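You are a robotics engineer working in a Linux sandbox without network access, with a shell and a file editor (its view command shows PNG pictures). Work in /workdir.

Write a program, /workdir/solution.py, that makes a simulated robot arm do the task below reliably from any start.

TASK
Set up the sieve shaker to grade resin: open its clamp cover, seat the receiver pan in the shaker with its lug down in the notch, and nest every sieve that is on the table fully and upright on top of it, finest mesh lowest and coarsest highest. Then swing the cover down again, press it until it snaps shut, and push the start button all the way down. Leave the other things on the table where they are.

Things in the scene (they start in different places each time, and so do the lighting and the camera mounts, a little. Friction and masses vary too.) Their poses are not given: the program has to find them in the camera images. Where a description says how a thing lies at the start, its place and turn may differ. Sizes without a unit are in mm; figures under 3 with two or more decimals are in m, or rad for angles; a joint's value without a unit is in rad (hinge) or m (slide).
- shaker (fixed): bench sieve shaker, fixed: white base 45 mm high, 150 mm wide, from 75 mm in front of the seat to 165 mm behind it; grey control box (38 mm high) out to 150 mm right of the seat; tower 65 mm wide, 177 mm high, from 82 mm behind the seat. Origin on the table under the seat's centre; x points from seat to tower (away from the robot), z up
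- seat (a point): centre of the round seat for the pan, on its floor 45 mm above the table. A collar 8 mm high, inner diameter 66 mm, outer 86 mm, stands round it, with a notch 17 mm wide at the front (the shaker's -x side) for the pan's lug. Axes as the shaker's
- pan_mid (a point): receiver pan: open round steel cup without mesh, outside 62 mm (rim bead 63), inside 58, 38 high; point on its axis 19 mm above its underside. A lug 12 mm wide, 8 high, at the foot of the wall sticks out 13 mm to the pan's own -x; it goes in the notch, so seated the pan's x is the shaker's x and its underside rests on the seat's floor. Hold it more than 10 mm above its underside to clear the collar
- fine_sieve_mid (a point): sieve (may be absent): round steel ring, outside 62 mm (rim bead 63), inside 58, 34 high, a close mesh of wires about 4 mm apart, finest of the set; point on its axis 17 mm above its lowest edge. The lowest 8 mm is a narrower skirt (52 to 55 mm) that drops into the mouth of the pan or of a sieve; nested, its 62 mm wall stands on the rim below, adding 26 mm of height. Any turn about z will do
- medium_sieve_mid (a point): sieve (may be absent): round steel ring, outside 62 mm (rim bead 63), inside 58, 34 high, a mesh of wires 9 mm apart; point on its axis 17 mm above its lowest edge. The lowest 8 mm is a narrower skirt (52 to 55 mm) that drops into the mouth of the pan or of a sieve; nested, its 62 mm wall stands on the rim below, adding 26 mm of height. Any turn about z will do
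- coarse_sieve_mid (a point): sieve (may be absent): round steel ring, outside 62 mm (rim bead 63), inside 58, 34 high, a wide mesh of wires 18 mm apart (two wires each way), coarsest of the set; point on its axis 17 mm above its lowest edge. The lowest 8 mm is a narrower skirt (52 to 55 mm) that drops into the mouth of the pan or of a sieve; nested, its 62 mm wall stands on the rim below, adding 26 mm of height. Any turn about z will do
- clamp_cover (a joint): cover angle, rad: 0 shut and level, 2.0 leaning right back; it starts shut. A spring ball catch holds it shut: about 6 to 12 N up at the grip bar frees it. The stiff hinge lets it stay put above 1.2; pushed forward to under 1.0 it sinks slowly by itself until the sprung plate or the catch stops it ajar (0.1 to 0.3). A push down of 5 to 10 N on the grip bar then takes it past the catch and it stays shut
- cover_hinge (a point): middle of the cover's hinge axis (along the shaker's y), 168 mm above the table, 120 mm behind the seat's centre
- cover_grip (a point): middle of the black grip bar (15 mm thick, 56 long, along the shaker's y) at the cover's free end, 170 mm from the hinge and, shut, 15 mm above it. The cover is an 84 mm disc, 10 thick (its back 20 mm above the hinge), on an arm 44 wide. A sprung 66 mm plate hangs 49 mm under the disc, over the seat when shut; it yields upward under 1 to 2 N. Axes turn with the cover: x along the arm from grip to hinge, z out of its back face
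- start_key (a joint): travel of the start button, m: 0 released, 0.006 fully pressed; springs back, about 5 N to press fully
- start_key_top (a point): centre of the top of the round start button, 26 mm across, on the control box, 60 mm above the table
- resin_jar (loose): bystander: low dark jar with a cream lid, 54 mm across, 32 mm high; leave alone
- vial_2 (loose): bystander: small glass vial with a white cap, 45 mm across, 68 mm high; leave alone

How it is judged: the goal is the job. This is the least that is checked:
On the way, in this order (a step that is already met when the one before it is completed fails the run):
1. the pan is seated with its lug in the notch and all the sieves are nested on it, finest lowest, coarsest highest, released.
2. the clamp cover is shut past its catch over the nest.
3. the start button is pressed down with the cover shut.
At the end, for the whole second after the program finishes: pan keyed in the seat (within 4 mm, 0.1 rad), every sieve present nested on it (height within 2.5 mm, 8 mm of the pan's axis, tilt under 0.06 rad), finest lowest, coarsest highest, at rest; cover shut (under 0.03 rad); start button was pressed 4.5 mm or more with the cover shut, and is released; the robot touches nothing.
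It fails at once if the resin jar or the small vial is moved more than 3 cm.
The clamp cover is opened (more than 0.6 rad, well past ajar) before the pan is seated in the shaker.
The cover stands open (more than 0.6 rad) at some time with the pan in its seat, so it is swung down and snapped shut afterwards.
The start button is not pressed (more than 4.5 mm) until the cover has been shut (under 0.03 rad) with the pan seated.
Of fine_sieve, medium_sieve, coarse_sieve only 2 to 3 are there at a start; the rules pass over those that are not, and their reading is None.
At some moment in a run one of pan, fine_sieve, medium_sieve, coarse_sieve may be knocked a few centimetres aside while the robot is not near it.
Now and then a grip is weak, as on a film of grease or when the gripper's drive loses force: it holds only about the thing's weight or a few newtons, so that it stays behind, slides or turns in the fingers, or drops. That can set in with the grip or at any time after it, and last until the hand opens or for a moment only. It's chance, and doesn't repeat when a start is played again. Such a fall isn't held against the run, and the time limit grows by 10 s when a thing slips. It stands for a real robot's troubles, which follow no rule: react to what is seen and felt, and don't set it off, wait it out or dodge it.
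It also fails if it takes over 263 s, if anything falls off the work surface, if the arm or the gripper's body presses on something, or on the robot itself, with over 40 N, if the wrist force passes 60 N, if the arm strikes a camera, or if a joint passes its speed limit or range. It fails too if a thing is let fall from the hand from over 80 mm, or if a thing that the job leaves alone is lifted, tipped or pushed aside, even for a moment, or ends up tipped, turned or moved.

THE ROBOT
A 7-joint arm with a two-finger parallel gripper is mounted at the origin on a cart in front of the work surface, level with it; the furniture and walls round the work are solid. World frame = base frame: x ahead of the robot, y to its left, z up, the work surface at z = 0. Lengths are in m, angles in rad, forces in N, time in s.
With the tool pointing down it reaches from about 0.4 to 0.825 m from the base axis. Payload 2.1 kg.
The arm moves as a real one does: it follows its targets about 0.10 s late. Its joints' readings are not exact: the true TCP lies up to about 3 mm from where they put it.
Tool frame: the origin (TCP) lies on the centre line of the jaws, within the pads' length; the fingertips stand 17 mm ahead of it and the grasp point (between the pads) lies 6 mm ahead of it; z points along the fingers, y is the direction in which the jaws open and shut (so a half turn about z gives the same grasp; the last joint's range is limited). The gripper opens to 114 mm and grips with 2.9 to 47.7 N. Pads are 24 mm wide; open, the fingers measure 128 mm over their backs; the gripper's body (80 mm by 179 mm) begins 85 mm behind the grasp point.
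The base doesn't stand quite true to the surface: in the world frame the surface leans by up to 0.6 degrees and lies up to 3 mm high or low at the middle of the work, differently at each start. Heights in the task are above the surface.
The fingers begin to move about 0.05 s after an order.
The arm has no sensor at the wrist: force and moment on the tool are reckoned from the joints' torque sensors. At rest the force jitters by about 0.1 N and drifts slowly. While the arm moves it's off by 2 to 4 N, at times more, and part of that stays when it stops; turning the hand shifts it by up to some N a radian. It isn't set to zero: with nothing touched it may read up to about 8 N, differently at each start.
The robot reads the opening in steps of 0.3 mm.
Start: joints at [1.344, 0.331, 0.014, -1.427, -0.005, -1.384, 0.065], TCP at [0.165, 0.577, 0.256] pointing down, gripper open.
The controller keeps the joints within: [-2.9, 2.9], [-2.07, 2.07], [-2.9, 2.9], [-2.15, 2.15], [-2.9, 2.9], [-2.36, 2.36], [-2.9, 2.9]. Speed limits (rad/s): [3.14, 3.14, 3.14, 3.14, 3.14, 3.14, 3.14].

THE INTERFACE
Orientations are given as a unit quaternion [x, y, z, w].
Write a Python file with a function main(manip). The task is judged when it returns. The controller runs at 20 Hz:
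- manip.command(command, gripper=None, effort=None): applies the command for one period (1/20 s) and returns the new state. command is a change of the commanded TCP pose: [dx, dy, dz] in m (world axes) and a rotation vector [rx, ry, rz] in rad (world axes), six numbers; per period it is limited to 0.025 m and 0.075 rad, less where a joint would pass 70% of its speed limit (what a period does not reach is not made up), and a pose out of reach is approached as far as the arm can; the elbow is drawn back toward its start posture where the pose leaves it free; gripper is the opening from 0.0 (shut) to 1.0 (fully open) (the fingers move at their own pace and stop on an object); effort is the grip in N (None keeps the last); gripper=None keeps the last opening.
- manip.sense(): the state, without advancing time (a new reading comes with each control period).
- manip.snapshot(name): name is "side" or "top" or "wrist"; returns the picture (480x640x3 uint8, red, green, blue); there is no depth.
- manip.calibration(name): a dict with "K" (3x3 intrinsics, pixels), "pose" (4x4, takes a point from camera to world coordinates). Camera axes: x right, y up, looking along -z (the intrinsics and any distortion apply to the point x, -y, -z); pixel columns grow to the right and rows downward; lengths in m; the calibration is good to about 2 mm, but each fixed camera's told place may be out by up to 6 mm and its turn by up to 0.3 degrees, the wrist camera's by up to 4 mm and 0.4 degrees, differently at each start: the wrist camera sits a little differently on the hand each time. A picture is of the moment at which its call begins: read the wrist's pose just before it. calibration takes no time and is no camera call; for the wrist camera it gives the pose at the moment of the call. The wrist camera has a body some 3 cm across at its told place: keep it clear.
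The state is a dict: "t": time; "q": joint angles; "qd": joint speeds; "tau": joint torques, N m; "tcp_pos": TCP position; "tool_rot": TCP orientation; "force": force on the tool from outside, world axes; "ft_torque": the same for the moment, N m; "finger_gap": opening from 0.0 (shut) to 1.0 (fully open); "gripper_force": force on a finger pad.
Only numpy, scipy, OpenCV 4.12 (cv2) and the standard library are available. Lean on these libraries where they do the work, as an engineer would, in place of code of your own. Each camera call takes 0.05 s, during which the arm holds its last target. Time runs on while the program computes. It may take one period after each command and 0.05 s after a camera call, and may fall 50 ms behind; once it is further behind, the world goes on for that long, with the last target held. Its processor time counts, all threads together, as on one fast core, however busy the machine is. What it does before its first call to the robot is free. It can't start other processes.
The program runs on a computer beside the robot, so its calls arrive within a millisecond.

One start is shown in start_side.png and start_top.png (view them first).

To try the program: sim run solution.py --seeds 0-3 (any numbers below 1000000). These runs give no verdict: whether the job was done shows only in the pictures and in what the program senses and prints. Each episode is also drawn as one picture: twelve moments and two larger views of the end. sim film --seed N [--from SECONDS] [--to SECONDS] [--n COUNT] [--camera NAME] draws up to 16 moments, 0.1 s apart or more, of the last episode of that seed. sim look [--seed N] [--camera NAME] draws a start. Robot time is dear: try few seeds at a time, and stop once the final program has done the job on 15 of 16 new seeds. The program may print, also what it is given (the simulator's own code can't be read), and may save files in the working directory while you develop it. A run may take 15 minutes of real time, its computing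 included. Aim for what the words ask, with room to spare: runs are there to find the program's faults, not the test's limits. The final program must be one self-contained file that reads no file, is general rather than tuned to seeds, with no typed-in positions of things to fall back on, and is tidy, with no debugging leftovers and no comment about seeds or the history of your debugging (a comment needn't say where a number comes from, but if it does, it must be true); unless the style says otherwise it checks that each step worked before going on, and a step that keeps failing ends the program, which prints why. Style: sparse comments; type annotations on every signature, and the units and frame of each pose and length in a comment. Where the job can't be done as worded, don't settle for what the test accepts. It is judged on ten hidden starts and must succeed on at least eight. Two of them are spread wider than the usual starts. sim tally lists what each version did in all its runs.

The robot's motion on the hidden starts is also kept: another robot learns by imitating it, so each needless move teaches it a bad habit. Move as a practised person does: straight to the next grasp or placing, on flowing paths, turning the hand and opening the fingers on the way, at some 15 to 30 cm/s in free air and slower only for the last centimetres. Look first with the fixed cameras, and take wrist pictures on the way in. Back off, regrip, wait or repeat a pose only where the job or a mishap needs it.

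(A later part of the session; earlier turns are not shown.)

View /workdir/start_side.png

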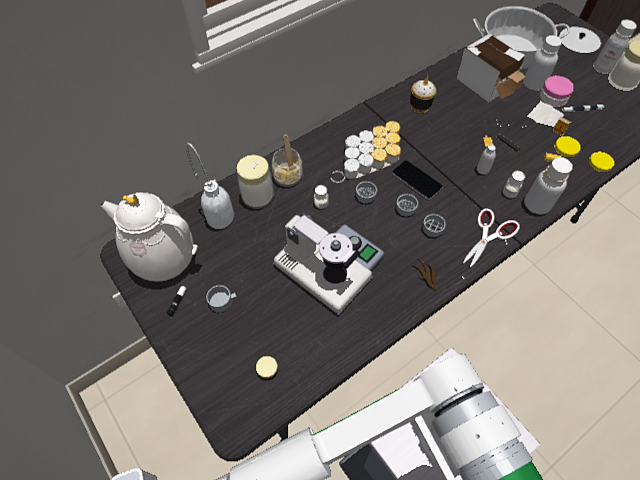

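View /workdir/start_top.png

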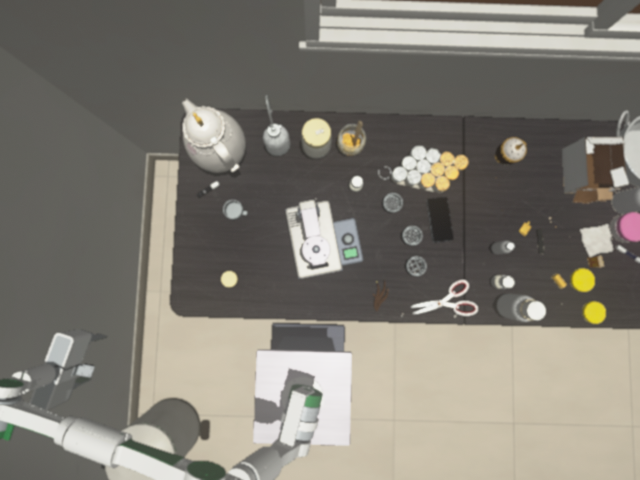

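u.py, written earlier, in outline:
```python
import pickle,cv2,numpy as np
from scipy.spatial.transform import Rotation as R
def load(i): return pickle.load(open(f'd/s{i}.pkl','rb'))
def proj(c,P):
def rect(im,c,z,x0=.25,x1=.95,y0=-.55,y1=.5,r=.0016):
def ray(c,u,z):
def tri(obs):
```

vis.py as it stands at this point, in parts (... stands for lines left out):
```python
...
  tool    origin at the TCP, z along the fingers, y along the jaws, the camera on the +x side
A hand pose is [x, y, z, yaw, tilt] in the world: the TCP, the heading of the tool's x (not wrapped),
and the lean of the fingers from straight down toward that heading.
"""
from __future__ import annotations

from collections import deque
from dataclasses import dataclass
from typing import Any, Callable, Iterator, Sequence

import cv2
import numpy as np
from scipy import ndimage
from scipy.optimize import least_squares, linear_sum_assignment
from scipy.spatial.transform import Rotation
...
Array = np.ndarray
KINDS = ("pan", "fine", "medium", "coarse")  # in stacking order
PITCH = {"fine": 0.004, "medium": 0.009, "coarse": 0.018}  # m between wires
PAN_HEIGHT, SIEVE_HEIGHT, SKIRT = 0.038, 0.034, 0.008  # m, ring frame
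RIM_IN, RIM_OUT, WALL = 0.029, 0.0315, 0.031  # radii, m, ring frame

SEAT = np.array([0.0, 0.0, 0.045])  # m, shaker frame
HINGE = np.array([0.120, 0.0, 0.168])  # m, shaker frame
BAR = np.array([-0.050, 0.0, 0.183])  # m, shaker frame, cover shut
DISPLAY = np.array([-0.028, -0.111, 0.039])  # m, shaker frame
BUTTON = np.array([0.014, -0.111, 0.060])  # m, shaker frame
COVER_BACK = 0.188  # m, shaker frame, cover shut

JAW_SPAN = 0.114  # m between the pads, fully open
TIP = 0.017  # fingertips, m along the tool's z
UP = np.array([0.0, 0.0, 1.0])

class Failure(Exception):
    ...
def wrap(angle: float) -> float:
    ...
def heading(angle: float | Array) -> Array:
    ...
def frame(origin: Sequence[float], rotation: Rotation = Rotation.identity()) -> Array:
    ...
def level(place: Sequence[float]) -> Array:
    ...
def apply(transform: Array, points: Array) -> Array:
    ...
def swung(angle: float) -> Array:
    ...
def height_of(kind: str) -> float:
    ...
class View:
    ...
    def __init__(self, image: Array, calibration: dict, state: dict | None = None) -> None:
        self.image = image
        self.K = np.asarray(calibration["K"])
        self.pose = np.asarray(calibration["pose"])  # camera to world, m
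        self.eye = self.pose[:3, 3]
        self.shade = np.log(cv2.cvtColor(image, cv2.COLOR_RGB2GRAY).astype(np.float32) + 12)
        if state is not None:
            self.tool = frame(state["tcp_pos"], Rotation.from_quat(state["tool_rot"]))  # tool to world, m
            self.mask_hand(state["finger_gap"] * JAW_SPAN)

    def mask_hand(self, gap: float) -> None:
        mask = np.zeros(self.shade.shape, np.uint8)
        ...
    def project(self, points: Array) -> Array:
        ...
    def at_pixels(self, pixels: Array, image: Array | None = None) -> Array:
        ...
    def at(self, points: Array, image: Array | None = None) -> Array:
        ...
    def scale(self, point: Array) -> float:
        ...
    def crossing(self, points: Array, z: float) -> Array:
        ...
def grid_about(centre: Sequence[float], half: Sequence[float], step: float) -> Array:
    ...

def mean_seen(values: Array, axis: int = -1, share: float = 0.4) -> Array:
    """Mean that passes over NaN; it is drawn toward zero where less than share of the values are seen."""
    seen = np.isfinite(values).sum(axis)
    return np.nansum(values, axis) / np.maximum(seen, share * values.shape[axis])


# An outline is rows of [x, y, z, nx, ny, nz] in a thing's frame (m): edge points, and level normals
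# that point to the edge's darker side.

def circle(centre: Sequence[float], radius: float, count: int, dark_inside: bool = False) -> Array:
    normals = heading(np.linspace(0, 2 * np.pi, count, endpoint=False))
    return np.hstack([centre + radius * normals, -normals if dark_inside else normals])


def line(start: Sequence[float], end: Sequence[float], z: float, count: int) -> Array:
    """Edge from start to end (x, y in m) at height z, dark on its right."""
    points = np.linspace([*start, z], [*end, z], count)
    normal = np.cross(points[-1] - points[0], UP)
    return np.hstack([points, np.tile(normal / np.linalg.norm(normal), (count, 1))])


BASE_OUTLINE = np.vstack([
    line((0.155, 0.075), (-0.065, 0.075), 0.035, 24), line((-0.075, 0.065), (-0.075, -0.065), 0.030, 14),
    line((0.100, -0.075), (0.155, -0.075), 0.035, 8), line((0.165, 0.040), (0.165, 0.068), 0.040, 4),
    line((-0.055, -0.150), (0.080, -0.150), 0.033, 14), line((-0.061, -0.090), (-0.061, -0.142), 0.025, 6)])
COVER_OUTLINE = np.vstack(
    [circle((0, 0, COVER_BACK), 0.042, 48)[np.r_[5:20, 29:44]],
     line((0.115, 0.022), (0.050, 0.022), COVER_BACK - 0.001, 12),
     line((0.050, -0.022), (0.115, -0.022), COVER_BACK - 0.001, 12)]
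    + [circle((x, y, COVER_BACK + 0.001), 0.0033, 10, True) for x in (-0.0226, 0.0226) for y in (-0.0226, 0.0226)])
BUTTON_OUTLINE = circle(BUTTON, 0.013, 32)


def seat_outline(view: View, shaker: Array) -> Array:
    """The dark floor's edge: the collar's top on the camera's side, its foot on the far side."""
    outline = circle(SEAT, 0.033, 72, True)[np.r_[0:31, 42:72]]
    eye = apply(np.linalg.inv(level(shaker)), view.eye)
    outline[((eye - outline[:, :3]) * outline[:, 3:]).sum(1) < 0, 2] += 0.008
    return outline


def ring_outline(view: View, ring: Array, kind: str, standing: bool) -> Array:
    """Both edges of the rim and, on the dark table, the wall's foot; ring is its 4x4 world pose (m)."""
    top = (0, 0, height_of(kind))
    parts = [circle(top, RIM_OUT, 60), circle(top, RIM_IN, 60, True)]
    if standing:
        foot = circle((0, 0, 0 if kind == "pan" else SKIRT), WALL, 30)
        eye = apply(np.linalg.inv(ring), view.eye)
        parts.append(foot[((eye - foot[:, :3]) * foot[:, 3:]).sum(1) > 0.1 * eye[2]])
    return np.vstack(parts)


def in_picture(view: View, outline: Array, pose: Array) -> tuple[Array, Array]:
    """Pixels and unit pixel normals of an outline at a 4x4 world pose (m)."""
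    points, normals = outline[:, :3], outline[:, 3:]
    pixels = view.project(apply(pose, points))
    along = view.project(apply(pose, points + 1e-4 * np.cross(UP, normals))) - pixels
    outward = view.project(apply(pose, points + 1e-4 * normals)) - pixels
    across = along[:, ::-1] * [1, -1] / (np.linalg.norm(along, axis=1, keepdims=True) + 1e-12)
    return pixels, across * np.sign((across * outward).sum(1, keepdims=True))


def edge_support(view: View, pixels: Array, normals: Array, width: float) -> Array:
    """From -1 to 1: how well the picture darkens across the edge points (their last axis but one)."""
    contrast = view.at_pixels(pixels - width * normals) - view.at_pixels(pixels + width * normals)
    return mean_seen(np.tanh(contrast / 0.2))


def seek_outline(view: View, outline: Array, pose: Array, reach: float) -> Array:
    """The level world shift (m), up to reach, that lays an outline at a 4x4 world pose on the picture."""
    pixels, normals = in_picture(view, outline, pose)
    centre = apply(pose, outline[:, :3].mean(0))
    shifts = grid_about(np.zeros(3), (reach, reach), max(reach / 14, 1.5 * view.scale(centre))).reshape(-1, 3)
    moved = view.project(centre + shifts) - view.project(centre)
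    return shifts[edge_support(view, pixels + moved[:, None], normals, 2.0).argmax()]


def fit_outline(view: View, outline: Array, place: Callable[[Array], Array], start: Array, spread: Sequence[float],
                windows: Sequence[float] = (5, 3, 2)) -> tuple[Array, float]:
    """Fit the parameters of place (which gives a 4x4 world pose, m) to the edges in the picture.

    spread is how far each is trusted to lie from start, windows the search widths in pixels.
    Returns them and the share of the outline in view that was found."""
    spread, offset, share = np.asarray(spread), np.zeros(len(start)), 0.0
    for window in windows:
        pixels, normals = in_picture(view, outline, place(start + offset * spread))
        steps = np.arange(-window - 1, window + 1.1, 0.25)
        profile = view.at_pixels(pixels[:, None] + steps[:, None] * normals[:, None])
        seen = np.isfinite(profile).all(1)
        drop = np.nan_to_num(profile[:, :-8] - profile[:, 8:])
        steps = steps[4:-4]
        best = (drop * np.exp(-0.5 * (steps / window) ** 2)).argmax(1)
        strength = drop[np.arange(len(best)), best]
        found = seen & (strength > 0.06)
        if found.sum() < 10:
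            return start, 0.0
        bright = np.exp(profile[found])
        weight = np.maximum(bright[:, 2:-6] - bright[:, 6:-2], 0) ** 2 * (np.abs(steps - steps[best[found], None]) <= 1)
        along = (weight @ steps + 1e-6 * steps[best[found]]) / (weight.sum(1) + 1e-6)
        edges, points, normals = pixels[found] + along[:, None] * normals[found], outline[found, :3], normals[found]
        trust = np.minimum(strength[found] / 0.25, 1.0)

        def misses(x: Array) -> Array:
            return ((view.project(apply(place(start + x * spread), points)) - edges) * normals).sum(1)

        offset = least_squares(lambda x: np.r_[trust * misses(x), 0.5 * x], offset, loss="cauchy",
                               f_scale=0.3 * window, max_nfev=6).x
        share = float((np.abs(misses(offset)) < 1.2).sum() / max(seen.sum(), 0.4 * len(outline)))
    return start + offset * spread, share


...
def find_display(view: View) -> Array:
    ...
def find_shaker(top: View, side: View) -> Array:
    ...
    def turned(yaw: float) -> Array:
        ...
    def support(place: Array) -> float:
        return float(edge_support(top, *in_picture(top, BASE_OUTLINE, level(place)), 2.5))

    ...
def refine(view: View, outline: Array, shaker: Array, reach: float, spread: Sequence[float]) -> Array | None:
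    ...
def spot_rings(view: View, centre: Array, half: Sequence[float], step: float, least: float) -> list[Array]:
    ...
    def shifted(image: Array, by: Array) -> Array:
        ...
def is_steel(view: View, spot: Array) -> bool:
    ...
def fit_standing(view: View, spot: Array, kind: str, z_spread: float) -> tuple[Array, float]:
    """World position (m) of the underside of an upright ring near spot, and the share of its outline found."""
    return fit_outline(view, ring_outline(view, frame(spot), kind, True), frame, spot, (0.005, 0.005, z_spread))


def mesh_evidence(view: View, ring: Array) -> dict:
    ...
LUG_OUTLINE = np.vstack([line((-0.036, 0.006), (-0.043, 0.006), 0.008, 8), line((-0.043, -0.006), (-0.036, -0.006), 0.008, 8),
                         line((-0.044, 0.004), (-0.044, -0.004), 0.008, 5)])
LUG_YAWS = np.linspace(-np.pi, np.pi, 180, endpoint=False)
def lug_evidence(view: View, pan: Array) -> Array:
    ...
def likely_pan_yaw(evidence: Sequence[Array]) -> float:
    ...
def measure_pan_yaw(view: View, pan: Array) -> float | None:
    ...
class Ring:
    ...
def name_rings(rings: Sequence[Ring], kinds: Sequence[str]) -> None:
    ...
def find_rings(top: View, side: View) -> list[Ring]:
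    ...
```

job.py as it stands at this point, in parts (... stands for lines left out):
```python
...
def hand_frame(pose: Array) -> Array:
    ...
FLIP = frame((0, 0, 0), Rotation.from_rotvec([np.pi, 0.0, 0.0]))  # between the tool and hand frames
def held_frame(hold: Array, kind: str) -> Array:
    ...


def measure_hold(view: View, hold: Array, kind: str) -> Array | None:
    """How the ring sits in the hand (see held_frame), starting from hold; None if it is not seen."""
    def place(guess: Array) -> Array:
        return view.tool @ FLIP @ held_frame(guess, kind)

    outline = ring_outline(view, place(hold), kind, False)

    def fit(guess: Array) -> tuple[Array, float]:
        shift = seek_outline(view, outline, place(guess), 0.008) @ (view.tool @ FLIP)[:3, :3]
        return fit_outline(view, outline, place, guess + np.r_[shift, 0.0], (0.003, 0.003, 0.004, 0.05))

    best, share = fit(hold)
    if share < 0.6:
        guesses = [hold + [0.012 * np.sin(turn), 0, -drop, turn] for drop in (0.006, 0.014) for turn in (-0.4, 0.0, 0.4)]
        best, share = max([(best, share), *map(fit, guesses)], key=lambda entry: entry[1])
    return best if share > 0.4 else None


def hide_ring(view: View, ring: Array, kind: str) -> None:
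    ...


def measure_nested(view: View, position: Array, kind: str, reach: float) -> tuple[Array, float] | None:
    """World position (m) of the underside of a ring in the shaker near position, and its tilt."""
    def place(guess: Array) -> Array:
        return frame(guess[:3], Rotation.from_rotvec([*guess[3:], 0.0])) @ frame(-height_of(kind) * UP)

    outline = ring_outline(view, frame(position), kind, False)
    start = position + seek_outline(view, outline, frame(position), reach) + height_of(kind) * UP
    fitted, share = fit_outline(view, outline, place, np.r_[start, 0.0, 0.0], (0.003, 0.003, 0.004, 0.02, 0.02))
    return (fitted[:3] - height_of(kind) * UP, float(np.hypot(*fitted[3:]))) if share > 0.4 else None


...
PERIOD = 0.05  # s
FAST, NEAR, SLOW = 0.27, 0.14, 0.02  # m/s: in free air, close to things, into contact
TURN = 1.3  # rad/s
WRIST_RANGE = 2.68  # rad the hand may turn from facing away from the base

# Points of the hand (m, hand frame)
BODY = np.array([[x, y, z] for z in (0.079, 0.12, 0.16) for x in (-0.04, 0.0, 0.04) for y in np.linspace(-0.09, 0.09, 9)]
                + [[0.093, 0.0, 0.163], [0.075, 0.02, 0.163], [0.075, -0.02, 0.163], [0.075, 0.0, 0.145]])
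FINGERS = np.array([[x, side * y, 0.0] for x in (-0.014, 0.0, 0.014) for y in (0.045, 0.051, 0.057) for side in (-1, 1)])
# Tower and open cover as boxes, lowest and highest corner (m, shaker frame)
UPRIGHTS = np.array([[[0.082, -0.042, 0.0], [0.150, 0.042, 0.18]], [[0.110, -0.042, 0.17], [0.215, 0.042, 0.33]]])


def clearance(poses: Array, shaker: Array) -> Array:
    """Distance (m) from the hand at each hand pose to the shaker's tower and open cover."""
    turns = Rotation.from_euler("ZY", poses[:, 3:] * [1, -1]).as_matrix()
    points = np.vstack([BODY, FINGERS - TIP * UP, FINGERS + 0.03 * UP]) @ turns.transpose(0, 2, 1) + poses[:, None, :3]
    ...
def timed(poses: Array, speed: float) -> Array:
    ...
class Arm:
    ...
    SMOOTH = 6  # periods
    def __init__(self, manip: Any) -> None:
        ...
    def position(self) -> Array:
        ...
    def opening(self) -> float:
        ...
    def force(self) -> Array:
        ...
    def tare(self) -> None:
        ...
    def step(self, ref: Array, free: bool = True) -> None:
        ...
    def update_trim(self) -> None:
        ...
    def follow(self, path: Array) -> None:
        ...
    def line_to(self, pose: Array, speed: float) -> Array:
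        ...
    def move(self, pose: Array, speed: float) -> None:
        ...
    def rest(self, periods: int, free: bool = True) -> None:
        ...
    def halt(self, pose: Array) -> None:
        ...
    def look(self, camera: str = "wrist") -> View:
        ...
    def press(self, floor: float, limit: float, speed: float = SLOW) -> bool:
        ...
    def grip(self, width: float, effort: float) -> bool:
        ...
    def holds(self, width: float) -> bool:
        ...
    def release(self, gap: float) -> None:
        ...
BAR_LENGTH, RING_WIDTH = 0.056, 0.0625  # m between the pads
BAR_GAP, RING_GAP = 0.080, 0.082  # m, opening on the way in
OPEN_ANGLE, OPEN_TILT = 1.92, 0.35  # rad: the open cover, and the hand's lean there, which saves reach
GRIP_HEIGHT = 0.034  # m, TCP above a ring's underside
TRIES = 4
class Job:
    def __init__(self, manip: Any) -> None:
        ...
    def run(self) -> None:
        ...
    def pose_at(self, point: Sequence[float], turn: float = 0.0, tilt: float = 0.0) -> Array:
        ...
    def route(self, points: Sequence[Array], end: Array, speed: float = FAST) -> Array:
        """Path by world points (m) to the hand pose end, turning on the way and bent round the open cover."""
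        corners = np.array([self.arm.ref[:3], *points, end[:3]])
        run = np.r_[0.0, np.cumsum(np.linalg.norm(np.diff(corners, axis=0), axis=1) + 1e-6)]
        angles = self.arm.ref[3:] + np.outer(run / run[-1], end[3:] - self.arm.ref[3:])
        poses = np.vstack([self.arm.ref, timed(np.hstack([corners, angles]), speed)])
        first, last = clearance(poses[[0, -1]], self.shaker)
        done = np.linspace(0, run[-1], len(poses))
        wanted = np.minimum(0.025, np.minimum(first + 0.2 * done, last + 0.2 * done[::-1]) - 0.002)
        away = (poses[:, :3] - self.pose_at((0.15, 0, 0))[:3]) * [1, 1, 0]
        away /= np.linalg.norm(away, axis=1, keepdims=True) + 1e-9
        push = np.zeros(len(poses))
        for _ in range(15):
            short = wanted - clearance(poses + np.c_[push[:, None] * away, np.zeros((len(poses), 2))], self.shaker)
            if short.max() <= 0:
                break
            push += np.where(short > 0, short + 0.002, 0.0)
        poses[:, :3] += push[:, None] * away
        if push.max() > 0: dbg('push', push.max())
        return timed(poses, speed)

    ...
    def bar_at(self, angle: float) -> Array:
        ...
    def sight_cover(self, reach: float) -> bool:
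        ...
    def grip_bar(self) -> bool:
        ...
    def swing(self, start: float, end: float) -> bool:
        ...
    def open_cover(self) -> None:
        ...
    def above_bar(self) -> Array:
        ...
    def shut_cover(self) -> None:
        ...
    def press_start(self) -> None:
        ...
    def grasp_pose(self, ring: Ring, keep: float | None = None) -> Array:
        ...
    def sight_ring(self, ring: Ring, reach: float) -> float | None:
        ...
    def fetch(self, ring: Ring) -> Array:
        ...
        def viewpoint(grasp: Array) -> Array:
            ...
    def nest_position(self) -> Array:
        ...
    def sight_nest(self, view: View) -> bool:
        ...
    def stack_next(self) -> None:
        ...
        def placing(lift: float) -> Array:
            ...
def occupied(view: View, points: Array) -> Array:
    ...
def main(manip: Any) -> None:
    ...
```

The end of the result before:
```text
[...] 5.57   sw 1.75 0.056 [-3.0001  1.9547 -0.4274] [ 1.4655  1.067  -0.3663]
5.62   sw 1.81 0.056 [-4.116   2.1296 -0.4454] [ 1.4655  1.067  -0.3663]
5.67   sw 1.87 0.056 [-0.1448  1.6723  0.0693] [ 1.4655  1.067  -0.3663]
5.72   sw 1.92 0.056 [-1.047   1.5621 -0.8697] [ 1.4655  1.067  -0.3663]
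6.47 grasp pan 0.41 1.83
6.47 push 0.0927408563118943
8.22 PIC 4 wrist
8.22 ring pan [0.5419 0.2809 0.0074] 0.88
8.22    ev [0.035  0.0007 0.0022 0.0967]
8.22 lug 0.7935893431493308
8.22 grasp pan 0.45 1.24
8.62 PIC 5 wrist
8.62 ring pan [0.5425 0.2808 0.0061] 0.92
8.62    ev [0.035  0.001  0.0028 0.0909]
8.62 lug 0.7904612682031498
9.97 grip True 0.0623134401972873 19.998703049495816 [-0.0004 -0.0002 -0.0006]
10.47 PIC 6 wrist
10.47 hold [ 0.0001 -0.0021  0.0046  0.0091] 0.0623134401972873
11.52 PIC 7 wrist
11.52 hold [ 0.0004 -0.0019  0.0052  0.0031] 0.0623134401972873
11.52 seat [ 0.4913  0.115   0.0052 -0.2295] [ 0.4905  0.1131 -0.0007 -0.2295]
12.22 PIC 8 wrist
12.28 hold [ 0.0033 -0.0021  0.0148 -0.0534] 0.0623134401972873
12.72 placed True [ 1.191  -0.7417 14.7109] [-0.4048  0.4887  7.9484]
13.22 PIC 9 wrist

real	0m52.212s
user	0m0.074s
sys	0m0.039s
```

```bash
cd /workdir; cat > sh.py <<'E'
import sys,pickle,cv2,numpy as np
log,P=pickle.load(open(f'd/r{sys.argv[1]}.pkl','rb'))
ids=[int(a) for a in sys.argv[2:]]
ims=[]
for i in ids:
    im=P[i][0].copy();cv2.putText(im,str(i),(5,470),0,1,(255,0,0),2);ims.append(im)
if len(ims)%2: ims.append(ims[0]*0)
cv2.imwrite('a.png',np.vstack([np.hstack(ims[k:k+2]) for k in range(0,len(ims),2)])[...,::-1])
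E
python3 sh.py 0 3 5 6 7 8 9
```

View /workdir/a.png

View /workdir/pics/film_18_0.png

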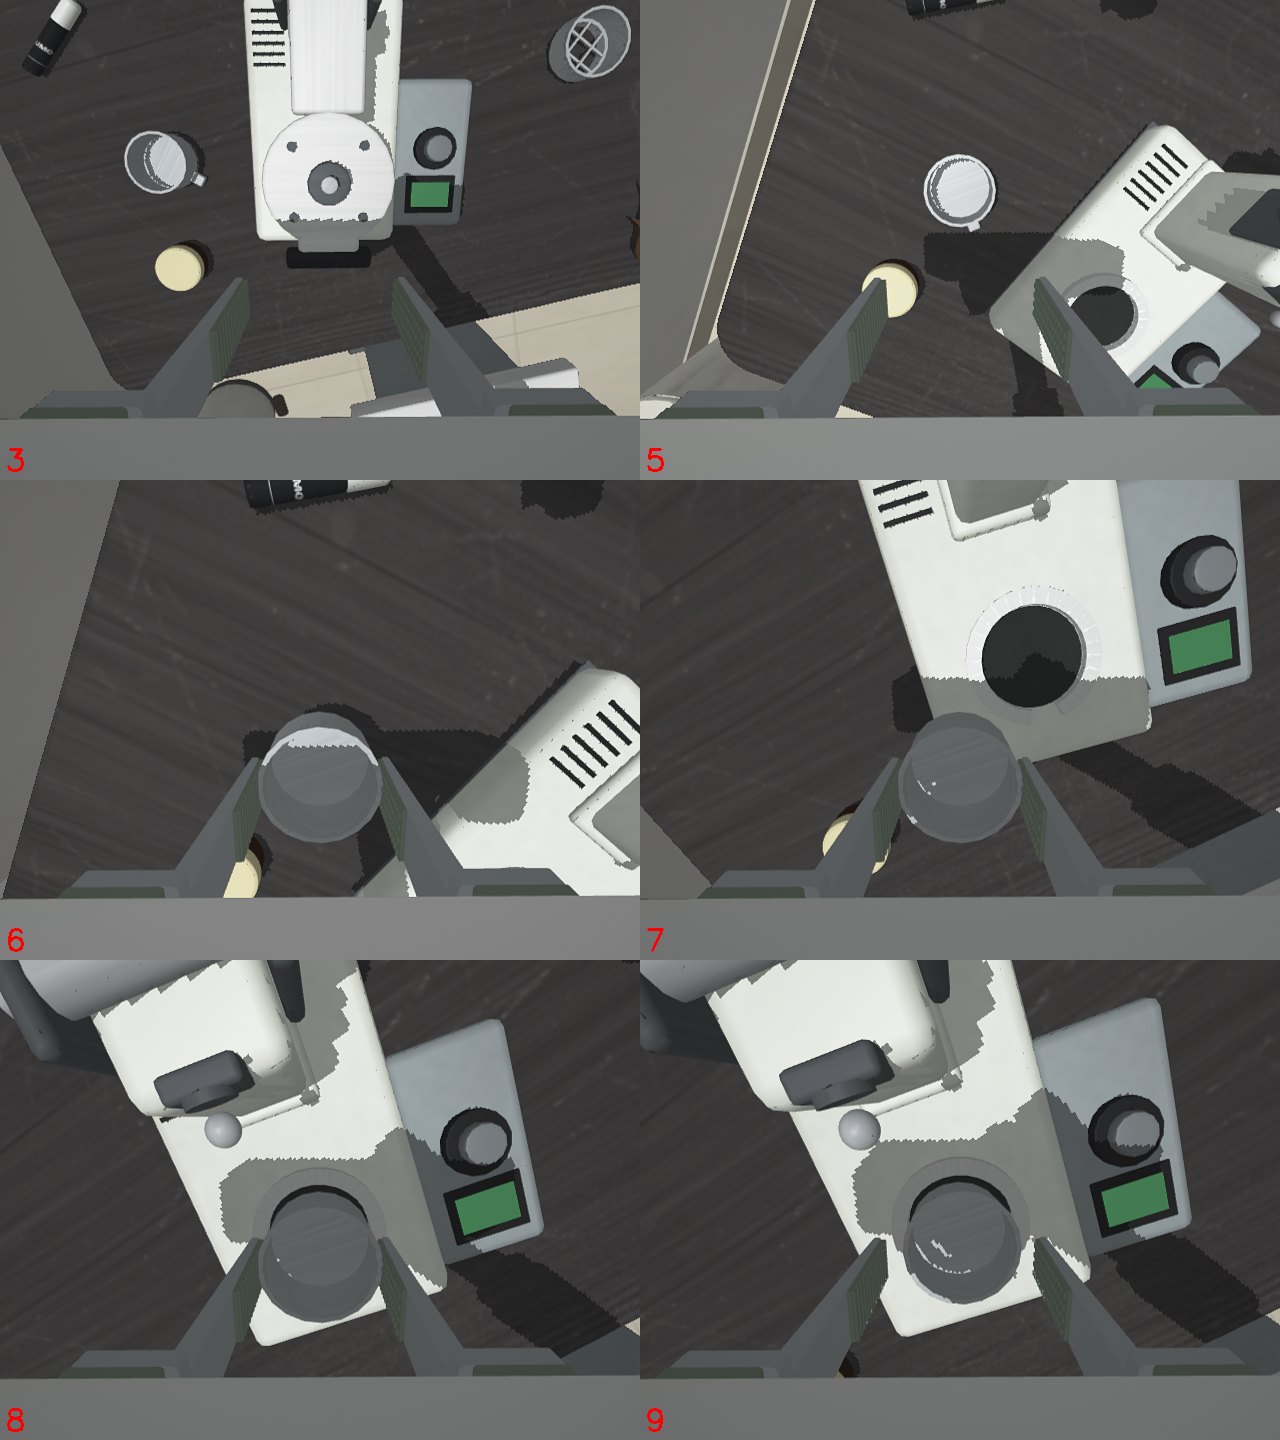

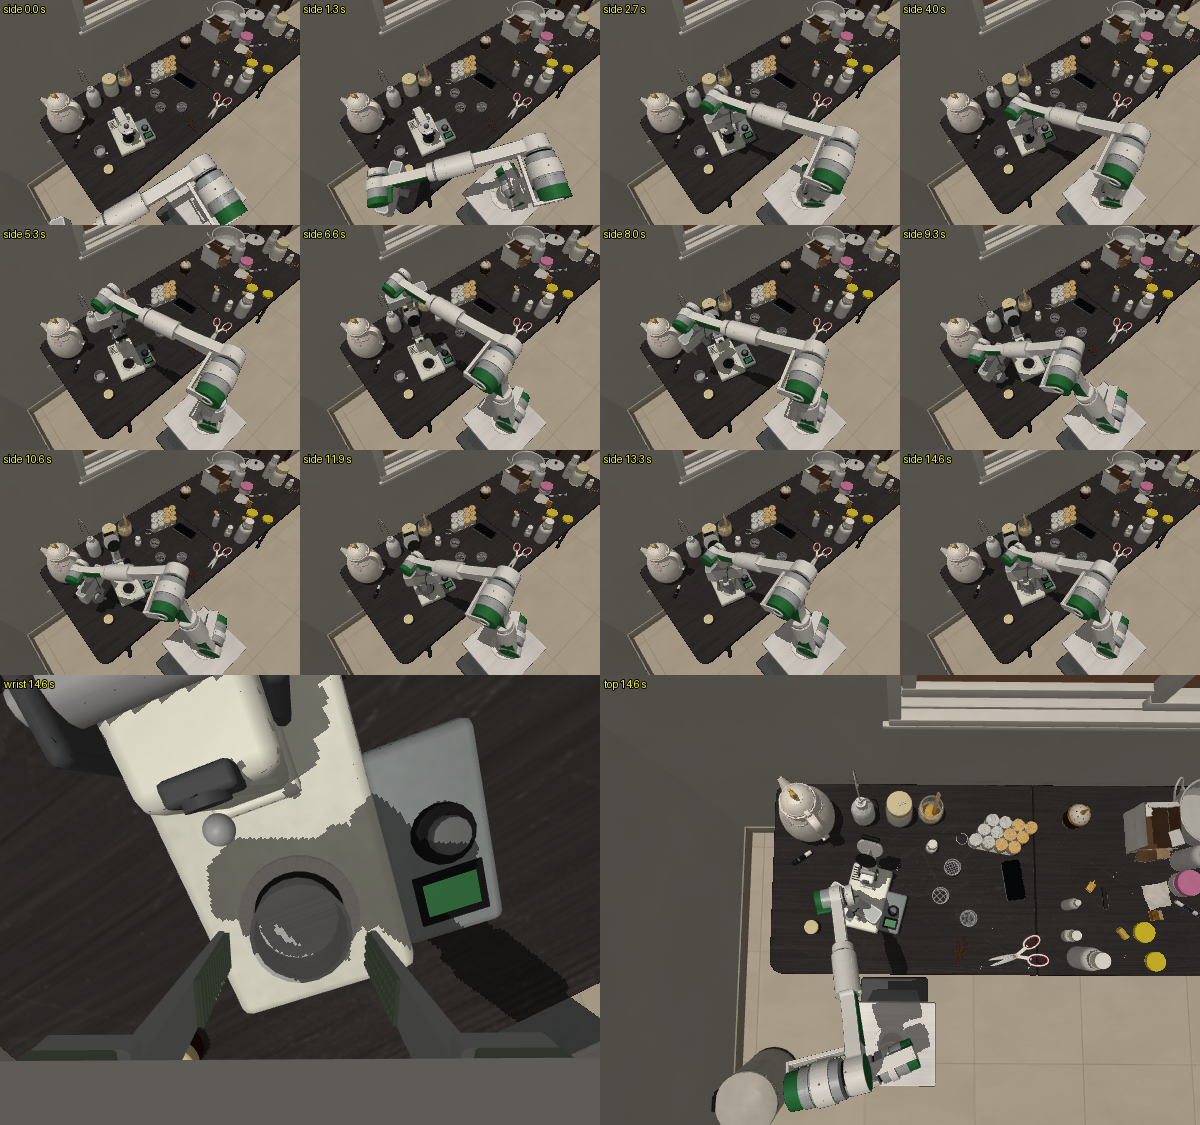

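```bash
cd /workdir; python3 -c "
from u import *
log,P=pickle.load(open('d/r0.pkl','rb'))
ims=[]
for i in (6,7,8,9):
    im=P[i][0][195:375,230:410].astype('f4');ims.append(cv2.resize(np.clip((im-60)*4,0,255).astype('u1'),None,fx=3.5,fy=3.5,interpolation=cv2.INTER_NEAREST))
cv2.imwrite('a.png',np.vstack([np.hstack(ims[:2]),np.hstack(ims[2:])])[...,::-1])
print(P[8][0][235:262,320,1],P[8][0][345:368,320,1])
S=np.array([.4913,.115,.0052]);Rz=R.from_euler('z',-.23)
print(Rz.inv().apply(tri([(P[8][1],(223,170)),(P[5][1],(635,322))])-S),Rz.inv().apply(tri([(P[8][1],(223,170)),(P[9][1],(219,170))])-S))
print(Rz.inv().apply(tri([(P[8][1],(486,183)),(P[7][1],(575,88)),(P[3][1],(439,148))])-S))
for c,g,e,s in log[-45:]: print(round(s['t'],2),s['tcp_pos'],s['force'],round(s['finger_gap']*114,1))
"
```

View /workdir/a.png

```text
[88 88 87 87 87 89 87 89 89 87 87 88 93 98 99 97 96 97 98 98 97 97 96 98 97 96 95] [ 87  87  89  87  88  89  90  88  87  86  86  86  87  92  95  93  89 137 212 222 216 213 211]
[ 0.0745 -0.0017  0.1686] [ 0.0745 -0.0013  0.1671]
[ 0.022  -0.1126  0.0585]
10.82 [0.5298 0.2661 0.1247] [ 8.6156 -3.1552 -3.2121] 62.3
10.87 [0.5246 0.2601 0.1243] [ 7.7021 -3.1696 -4.075 ] 62.3
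10.92 [0.5191 0.254  0.1236] [ 9.4516 -2.8819 -5.9389] 62.3
10.97 [0.5136 0.2478 0.1228] [10.6161 -3.9625 -4.7232] 62.3
11.02 [0.5082 0.2418 0.122 ] [ 9.2921 -5.2502 -4.4769] 62.3
11.07 [0.5028 0.2357 0.1212] [ 8.172  -4.9623 -5.4618] 62.3
11.12 [0.4974 0.2296 0.1204] [ 8.0313 -6.4497 -5.4695] 62.3
11.17 [0.492  0.2236 0.1196] [ 8.6979 -6.8334 -5.9068] 62.3
11.22 [0.4866 0.2175 0.1188] [ 7.7296 -7.1053 -6.2063] 62.3
11.27 [0.4812 0.2115 0.118 ] [ 7.3212 -7.0015 -4.4503] 62.3
11.32 [0.4757 0.2054 0.1172] [ 9.8081 -8.999  -5.206 ] 62.3
11.37 [0.4704 0.1993 0.1165] [ 8.0462 -9.4589 -3.3509] 62.3
11.42 [0.4652 0.1927 0.1157] [ 8.203  -9.8634 -5.1792] 62.3
11.47 [0.4628 0.1867 0.1147] [ 6.735  -9.282  -5.9668] 62.3
11.57 [0.4619 0.1772 0.1133] [ 7.5396 -8.7051 -5.6395] 62.3
11.62 [0.463  0.1738 0.1126] [ 6.5751 -8.9604 -3.6197] 62.3
11.67 [0.4641 0.1707 0.1121] [ 6.3997 -8.7224 -4.9054] 62.3
11.72 [0.4669 0.1654 0.1117] [ 8.8108 -9.197  -3.8768] 62.3
11.77 [0.4705 0.159  0.1106] [ 6.4889 -9.3082 -4.7842] 62.3
11.82 [0.4735 0.1526 0.109 ] [ 7.8953 -8.6257 -4.9138] 62.3
11.87 [0.4748 0.146  0.1076] [ 6.388  -8.6263 -6.6749] 62.3
11.92 [0.4764 0.1396 0.1067] [ 8.7352 -8.3384 -4.2531] 62.3
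11.97 [0.4797 0.1338 0.106 ] [ 6.8421 -9.6224 -5.8705] 62.3
12.02 [0.4837 0.1285 0.1055] [  5.8145 -12.2164  -5.6247] 62.3
12.07 [0.4879 0.1234 0.1049] [ 7.5968 -9.8924 -5.1269] 62.3
12.12 [0.4905 0.1182 0.1043] [  8.2132 -10.4703  -3.8104] 62.3
12.17 [0.4915 0.1155 0.1032] [  6.7798 -10.1493  -5.5117] 62.3
12.32 [0.4924 0.1152 0.1008] [ 5.6781 -8.4675 -3.6636] 62.3
12.38 [0.4925 0.1161 0.1003] [ 5.786  -9.9302 -2.228 ] 62.3
12.43 [0.4927 0.1174 0.0993] [  6.6386 -11.0212  -4.4881] 62.3
12.47 [0.4927 0.1189 0.098 ] [  8.5888 -11.3867  -3.2866] 62.3
12.53 [0.4922 0.1201 0.0962] [  8.3834 -10.3763  -3.9913] 62.3
12.57 [0.492  0.1199 0.0942] [ 8.4094 -9.6677 -3.1495] 62.3
12.62 [0.4912 0.1194 0.092 ] [  7.5863 -10.0674  -4.571 ] 62.3
12.68 [0.4901 0.1188 0.0896] [  8.0256 -10.6909  -3.9721] 62.3
12.72 [0.4902 0.1182 0.0884] [ 7.8372 -9.8858  4.1988] 62.3
12.78 [0.4906 0.1178 0.0879] [ 8.6871 -8.083   5.975 ] 62.3
12.82 [0.4894 0.1172 0.0871] [  8.8078 -10.2625  -3.0675] 65.2
12.88 [0.4877 0.1162 0.087 ] [  7.8702 -11.6033  -3.0343] 70.6
12.93 [0.4879 0.1166 0.087 ] [  8.1143 -11.7293  -3.4314] 77.0
12.97 [0.4879 0.1172 0.0872] [  8.7385 -12.1982  -3.2744] 80.1
13.03 [0.4876 0.1177 0.0877] [  8.3165 -12.1609  -4.1069] 81.3
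13.07 [0.4875 0.1181 0.0897] [  9.0242 -10.5723  -4.0192] 81.8
13.12 [0.4877 0.1186 0.0932] [  6.9759 -11.0482  -4.7884] 81.8
13.18 [0.488  0.119  0.0979] [  6.723  -10.0576  -5.2184] 81.8
```

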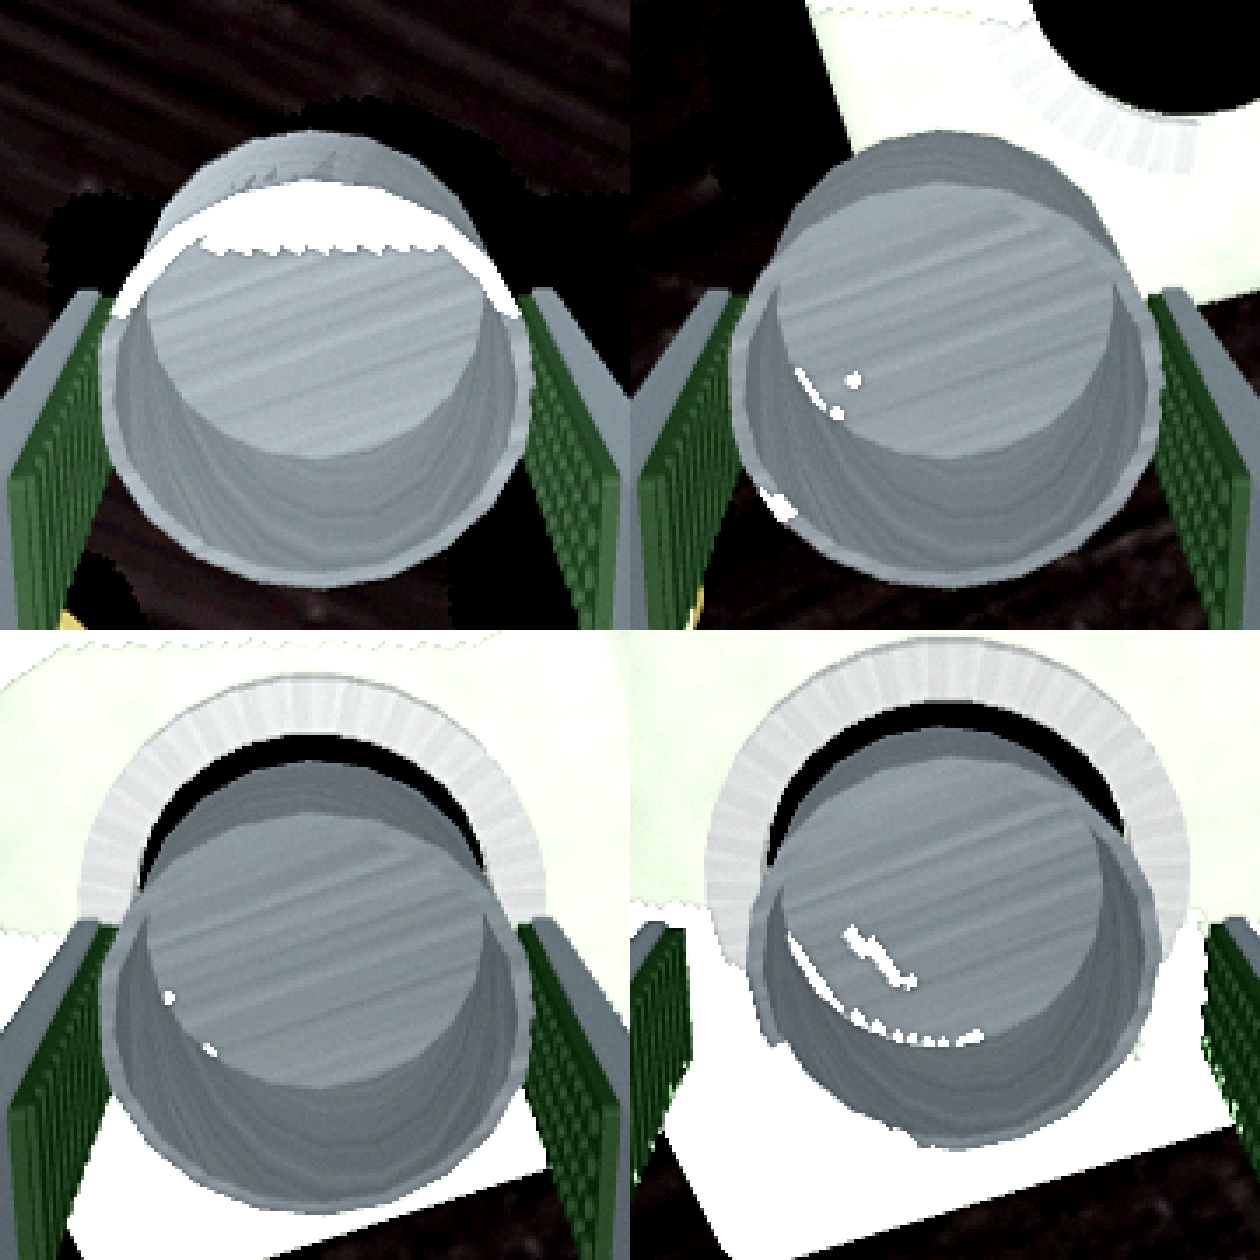

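```bash
cd /workdir; python3 - <<'E'
s=open('vis.py').read()
def rep(a,b,c=1):
    global s
    assert s.count(a)>=1,a
    s=s.replace(a,b)
rep('''# An outline is rows of [x, y, z, nx, ny, nz] in a thing's frame (m): edge points, and level normals
# that point to the edge's darker side.''','''# An outline is rows of [x, y, z, nx, ny, nz, either] in a thing's frame (m): edge points, level normals
# that point to the edge's darker side, and 1 where either side may be the darker one.''')
rep("-normals if dark_inside else normals])","-normals if dark_inside else normals, np.zeros((count, 1))])")
rep("np.tile(normal / np.linalg.norm(normal), (count, 1))])","np.tile(np.r_[normal / np.linalg.norm(normal), 0.0], (count, 1))])")
rep("outline[((eye - outline[:, :3]) * outline[:, 3:]).sum(1) < 0, 2] += 0.008","outline[facing(outline, eye) < 0, 2] += 0.008")
rep("def seat_outline(",'''def facing(outline: Array, eye: Array) -> Array:
    """Cosine between each normal and the way to eye (m, the outline's frame)."""
    way = eye - outline[:, :3]
    return (way * outline[:, 3:6]).sum(1) / np.linalg.norm(way, axis=1)


def seat_outline(''')
i=s.index("def ring_outline");j=s.index("def in_picture")
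s=s[:i]+'''def ring_outline(view: View, ring: Array, kind: str, where: str) -> Array:
    """The rim's edges and the wall's foot of a ring at a 4x4 world pose (m), on the "table", in the "hand" or "nest"."""
    eye = apply(np.linalg.inv(ring), view.eye)
    top = (0, 0, height_of(kind))
    outer, inner = circle(top, RIM_OUT, 60), circle(top, RIM_IN, 60, True)
    foot = circle((0, 0, 0 if kind == "pan" else SKIRT), WALL, 60)
    if where != "table":
        outer[:, 6], foot[:, 6] = facing(outer, eye) < 0.1, 1
    return np.vstack([outer, inner[facing(inner, eye) > 0.06], foot[(facing(foot, eye) > 0.1) & (where != "nest")]])


'''+s[j:]
rep("outline[:, :3], outline[:, 3:]\n","outline[:, :3], outline[:, 3:6]\n")
i=s.index("def edge_support");j=s.index("def seek_outline")
s=s[:i]+'''def edge_support(view: View, outline: Array, pixels: Array, normals: Array, width: float) -> Array:
    """From -1 to 1: how well the picture shows the outline at these pixels, taken width pixels to each side."""
    contrast = view.at_pixels(pixels - width * normals) - view.at_pixels(pixels + width * normals)
    contrast = np.where(outline[:, 6] > 0, np.abs(contrast), contrast)
    return mean_seen(np.tanh(contrast / 0.06) + np.tanh(contrast / 0.3)) / 2


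'''+s[j:]
rep("edge_support(view, pixels + moved[:, None], normals, 2.0)","edge_support(view, outline, pixels + moved[:, None], normals, 1.7)")
rep("edge_support(top, *in_picture","edge_support(top, BASE_OUTLINE, *in_picture")
rep('''        steps = steps[4:-4]
''','''        drop = np.where(outline[:, 6:] > 0, np.abs(drop), drop)
        steps = steps[4:-4]
''')
rep("strength > 0.06","strength > 0.035")
rep("weight = np.maximum(bright[:, 2:-6] - bright[:, 6:-2], 0) ** 2 * (np.abs(steps - steps[best[found], None]) <= 1)","weight = (bright[:, 2:-6] - bright[:, 6:-2]) ** 2 * (np.abs(steps - steps[best[found], None]) <= 1)")
rep("strength[found] / 0.25","strength[found] / 0.1")
rep('kind, True), frame, spot','kind, "table"), frame, spot')
rep("BUTTON = np.array([0.014, -0.111","BUTTON = np.array([0.021, -0.112")
rep('''        if state is not None:
            self.tool = frame(state["tcp_pos"], Rotation.from_quat(state["tool_rot"]))  # tool to world, m
            self.mask_hand(state["finger_gap"] * JAW_SPAN)
''','''        if state is not None:
            self.tool = frame(state["tcp_pos"], Rotation.from_quat(state["tool_rot"]))  # tool to world, m
            self.unmasked = copy(self)
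            self.shade = self.shade.copy()
            self.mask_hand(state["finger_gap"] * JAW_SPAN)
''')
rep("from dataclasses","from copy import copy\nfrom dataclasses")
rep("(15, 15)","(13, 13)")
open('vis.py','w').write(s)
s=open('job.py').read()
rep('''    def place(guess: Array) -> Array:
        return view.tool @ FLIP @ held''','''    view = view.unmasked

    def place(guess: Array) -> Array:
        return view.tool @ FLIP @ held''')
rep('place(hold), kind, False)','place(hold), kind, "hand")')
rep('frame(position), kind, False)','frame(position), kind, "nest")')
rep("    return best if share > 0.4 else None","    dbg('   hs',round(share,2))\n    return best if share > 0.4 else None")
rep("    return (fitted[:3] - height","    dbg('   ns',round(share,2))\n    return (fitted[:3] - height")
rep('''UPRIGHTS = np.array([[[0.082, -0.042, 0.0], [0.150, 0.042, 0.18]], [[0.110, -0.042, 0.17], [0.215, 0.042, 0.33]]])''','''UPRIGHTS = np.array([[[0.082, -0.042, 0.0], [0.150, 0.042, 0.18]], [[0.067, -0.012, 0.155], [0.082, 0.012, 0.178]],
                     [[0.110, -0.042, 0.17], [0.215, 0.042, 0.33]]])''')
rep("# Tower and open cover","# Tower, catch and open cover")
rep('''        poses[:, :3] += push[:, None] * away
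''','''        eased = ndimage.uniform_filter1d(ndimage.maximum_filter1d(push, 9), 9)
        poses[:, :3] += np.maximum(push, np.minimum(eased, np.minimum(done, done[::-1])))[:, None] * away
''')
open('job.py','w').write(s)
E
cat > off.py <<'E'
import pickle,sys
exec(open('vis.py').read()+open('job.py').read())
np.set_printoptions(precision=4,suppress=True,linewidth=200)
def dbg(*a): print(*a)
def pics(n): return pickle.load(open(f'd/r{n}.pkl','rb'))
E
python3 -c "
exec(open('off.py').read())
import time
log,P=pics(0)
for i in (6,7,8):
    t=time.time();print(measure_hold(View(*P[i]),np.array([0,0,.004,0]),'pan'),time.time()-t)
print(measure_nested(View(*P[9]),np.array([.4913,.115,.05]),'pan',.008))
for i in (4,5): print(fit_standing(View(*P[i]),np.array([.542,.281,.004]),'pan',.005))
from u import load
for i in range(16):
    d=load(i);top,side=View(*d['top']),View(*d['side']);f=[]
    for spot in spot_rings(top, np.array([0.55, 0.0, 0.0]), (0.27, 0.57), 0.003, 0.75):
        for again in spot_rings(side, spot, (0.026, 0.026), 0.002, 0.75)[:1]: f.append(fit_standing(side, again, 'fine', 0.0001)[1])
    print(np.round(sorted(f)[::-1],2),find_shaker(top,side))
"
```

```text
   hs 0.99
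[ 0.0002 -0.0021  0.0046  0.0117] 0.0686330795288086
   hs 0.99
[ 0.0002 -0.0021  0.0046  0.013 ] 0.03233790397644043
   hs 0.9
[ 0.0002 -0.0022  0.0046  0.0112] 0.025532245635986328
   ns 0.76
(array([0.4916, 0.1119, 0.0588]), 0.06429708500243739)
(array([0.5421, 0.2808, 0.008 ]), 1.0)
(array([0.5426, 0.2808, 0.0063]), 0.9690721649484536)
[0.99 0.98 0.96 0.85 0.38] [0.5679 0.0341 0.     0.2244]
[1.   0.99 0.99 0.94 0.43] [ 0.4925  0.1171  0.     -0.2444]
[1.   0.97 0.96 0.92] [ 0.5228  0.1392  0.     -0.2056]
[0.98 0.93 0.92] [0.4659 0.1076 0.     0.0424]
[0.96 0.93 0.86 0.79 0.43] [ 0.591   0.0633 -0.     -0.1102]
[0.99 0.97 0.84] [ 0.4807  0.0358  0.     -0.2135]
[0.98 0.98 0.96 0.88 0.45 0.41] [ 0.5911  0.0891  0.     -0.0568]
[0.98 0.98 0.94 0.86] [ 0.5369  0.1467  0.     -0.1315]
[0.97 0.96 0.8 ] [0.5505 0.0585 0.     0.1438]
[0.98 0.97 0.83] [ 0.5417  0.1279 -0.      0.1362]
[1.  1.  0.9] [ 0.4806  0.0497  0.     -0.1266]
[0.98 0.96 0.94 0.89 0.49] [ 0.4774  0.1551  0.     -0.1622]
[0.97 0.97 0.95 0.61 0.46 0.46] [ 0.505   0.0254  0.     -0.2342]
[1.   0.99 0.89] [ 0.4799  0.0434  0.     -0.1191]
[1.   0.98 0.89 0.5  0.44] [0.5841 0.1024 0.     0.186 ]
[0.97 0.97 0.93 0.83] [ 0.5691  0.0892 -0.     -0.1468]
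```

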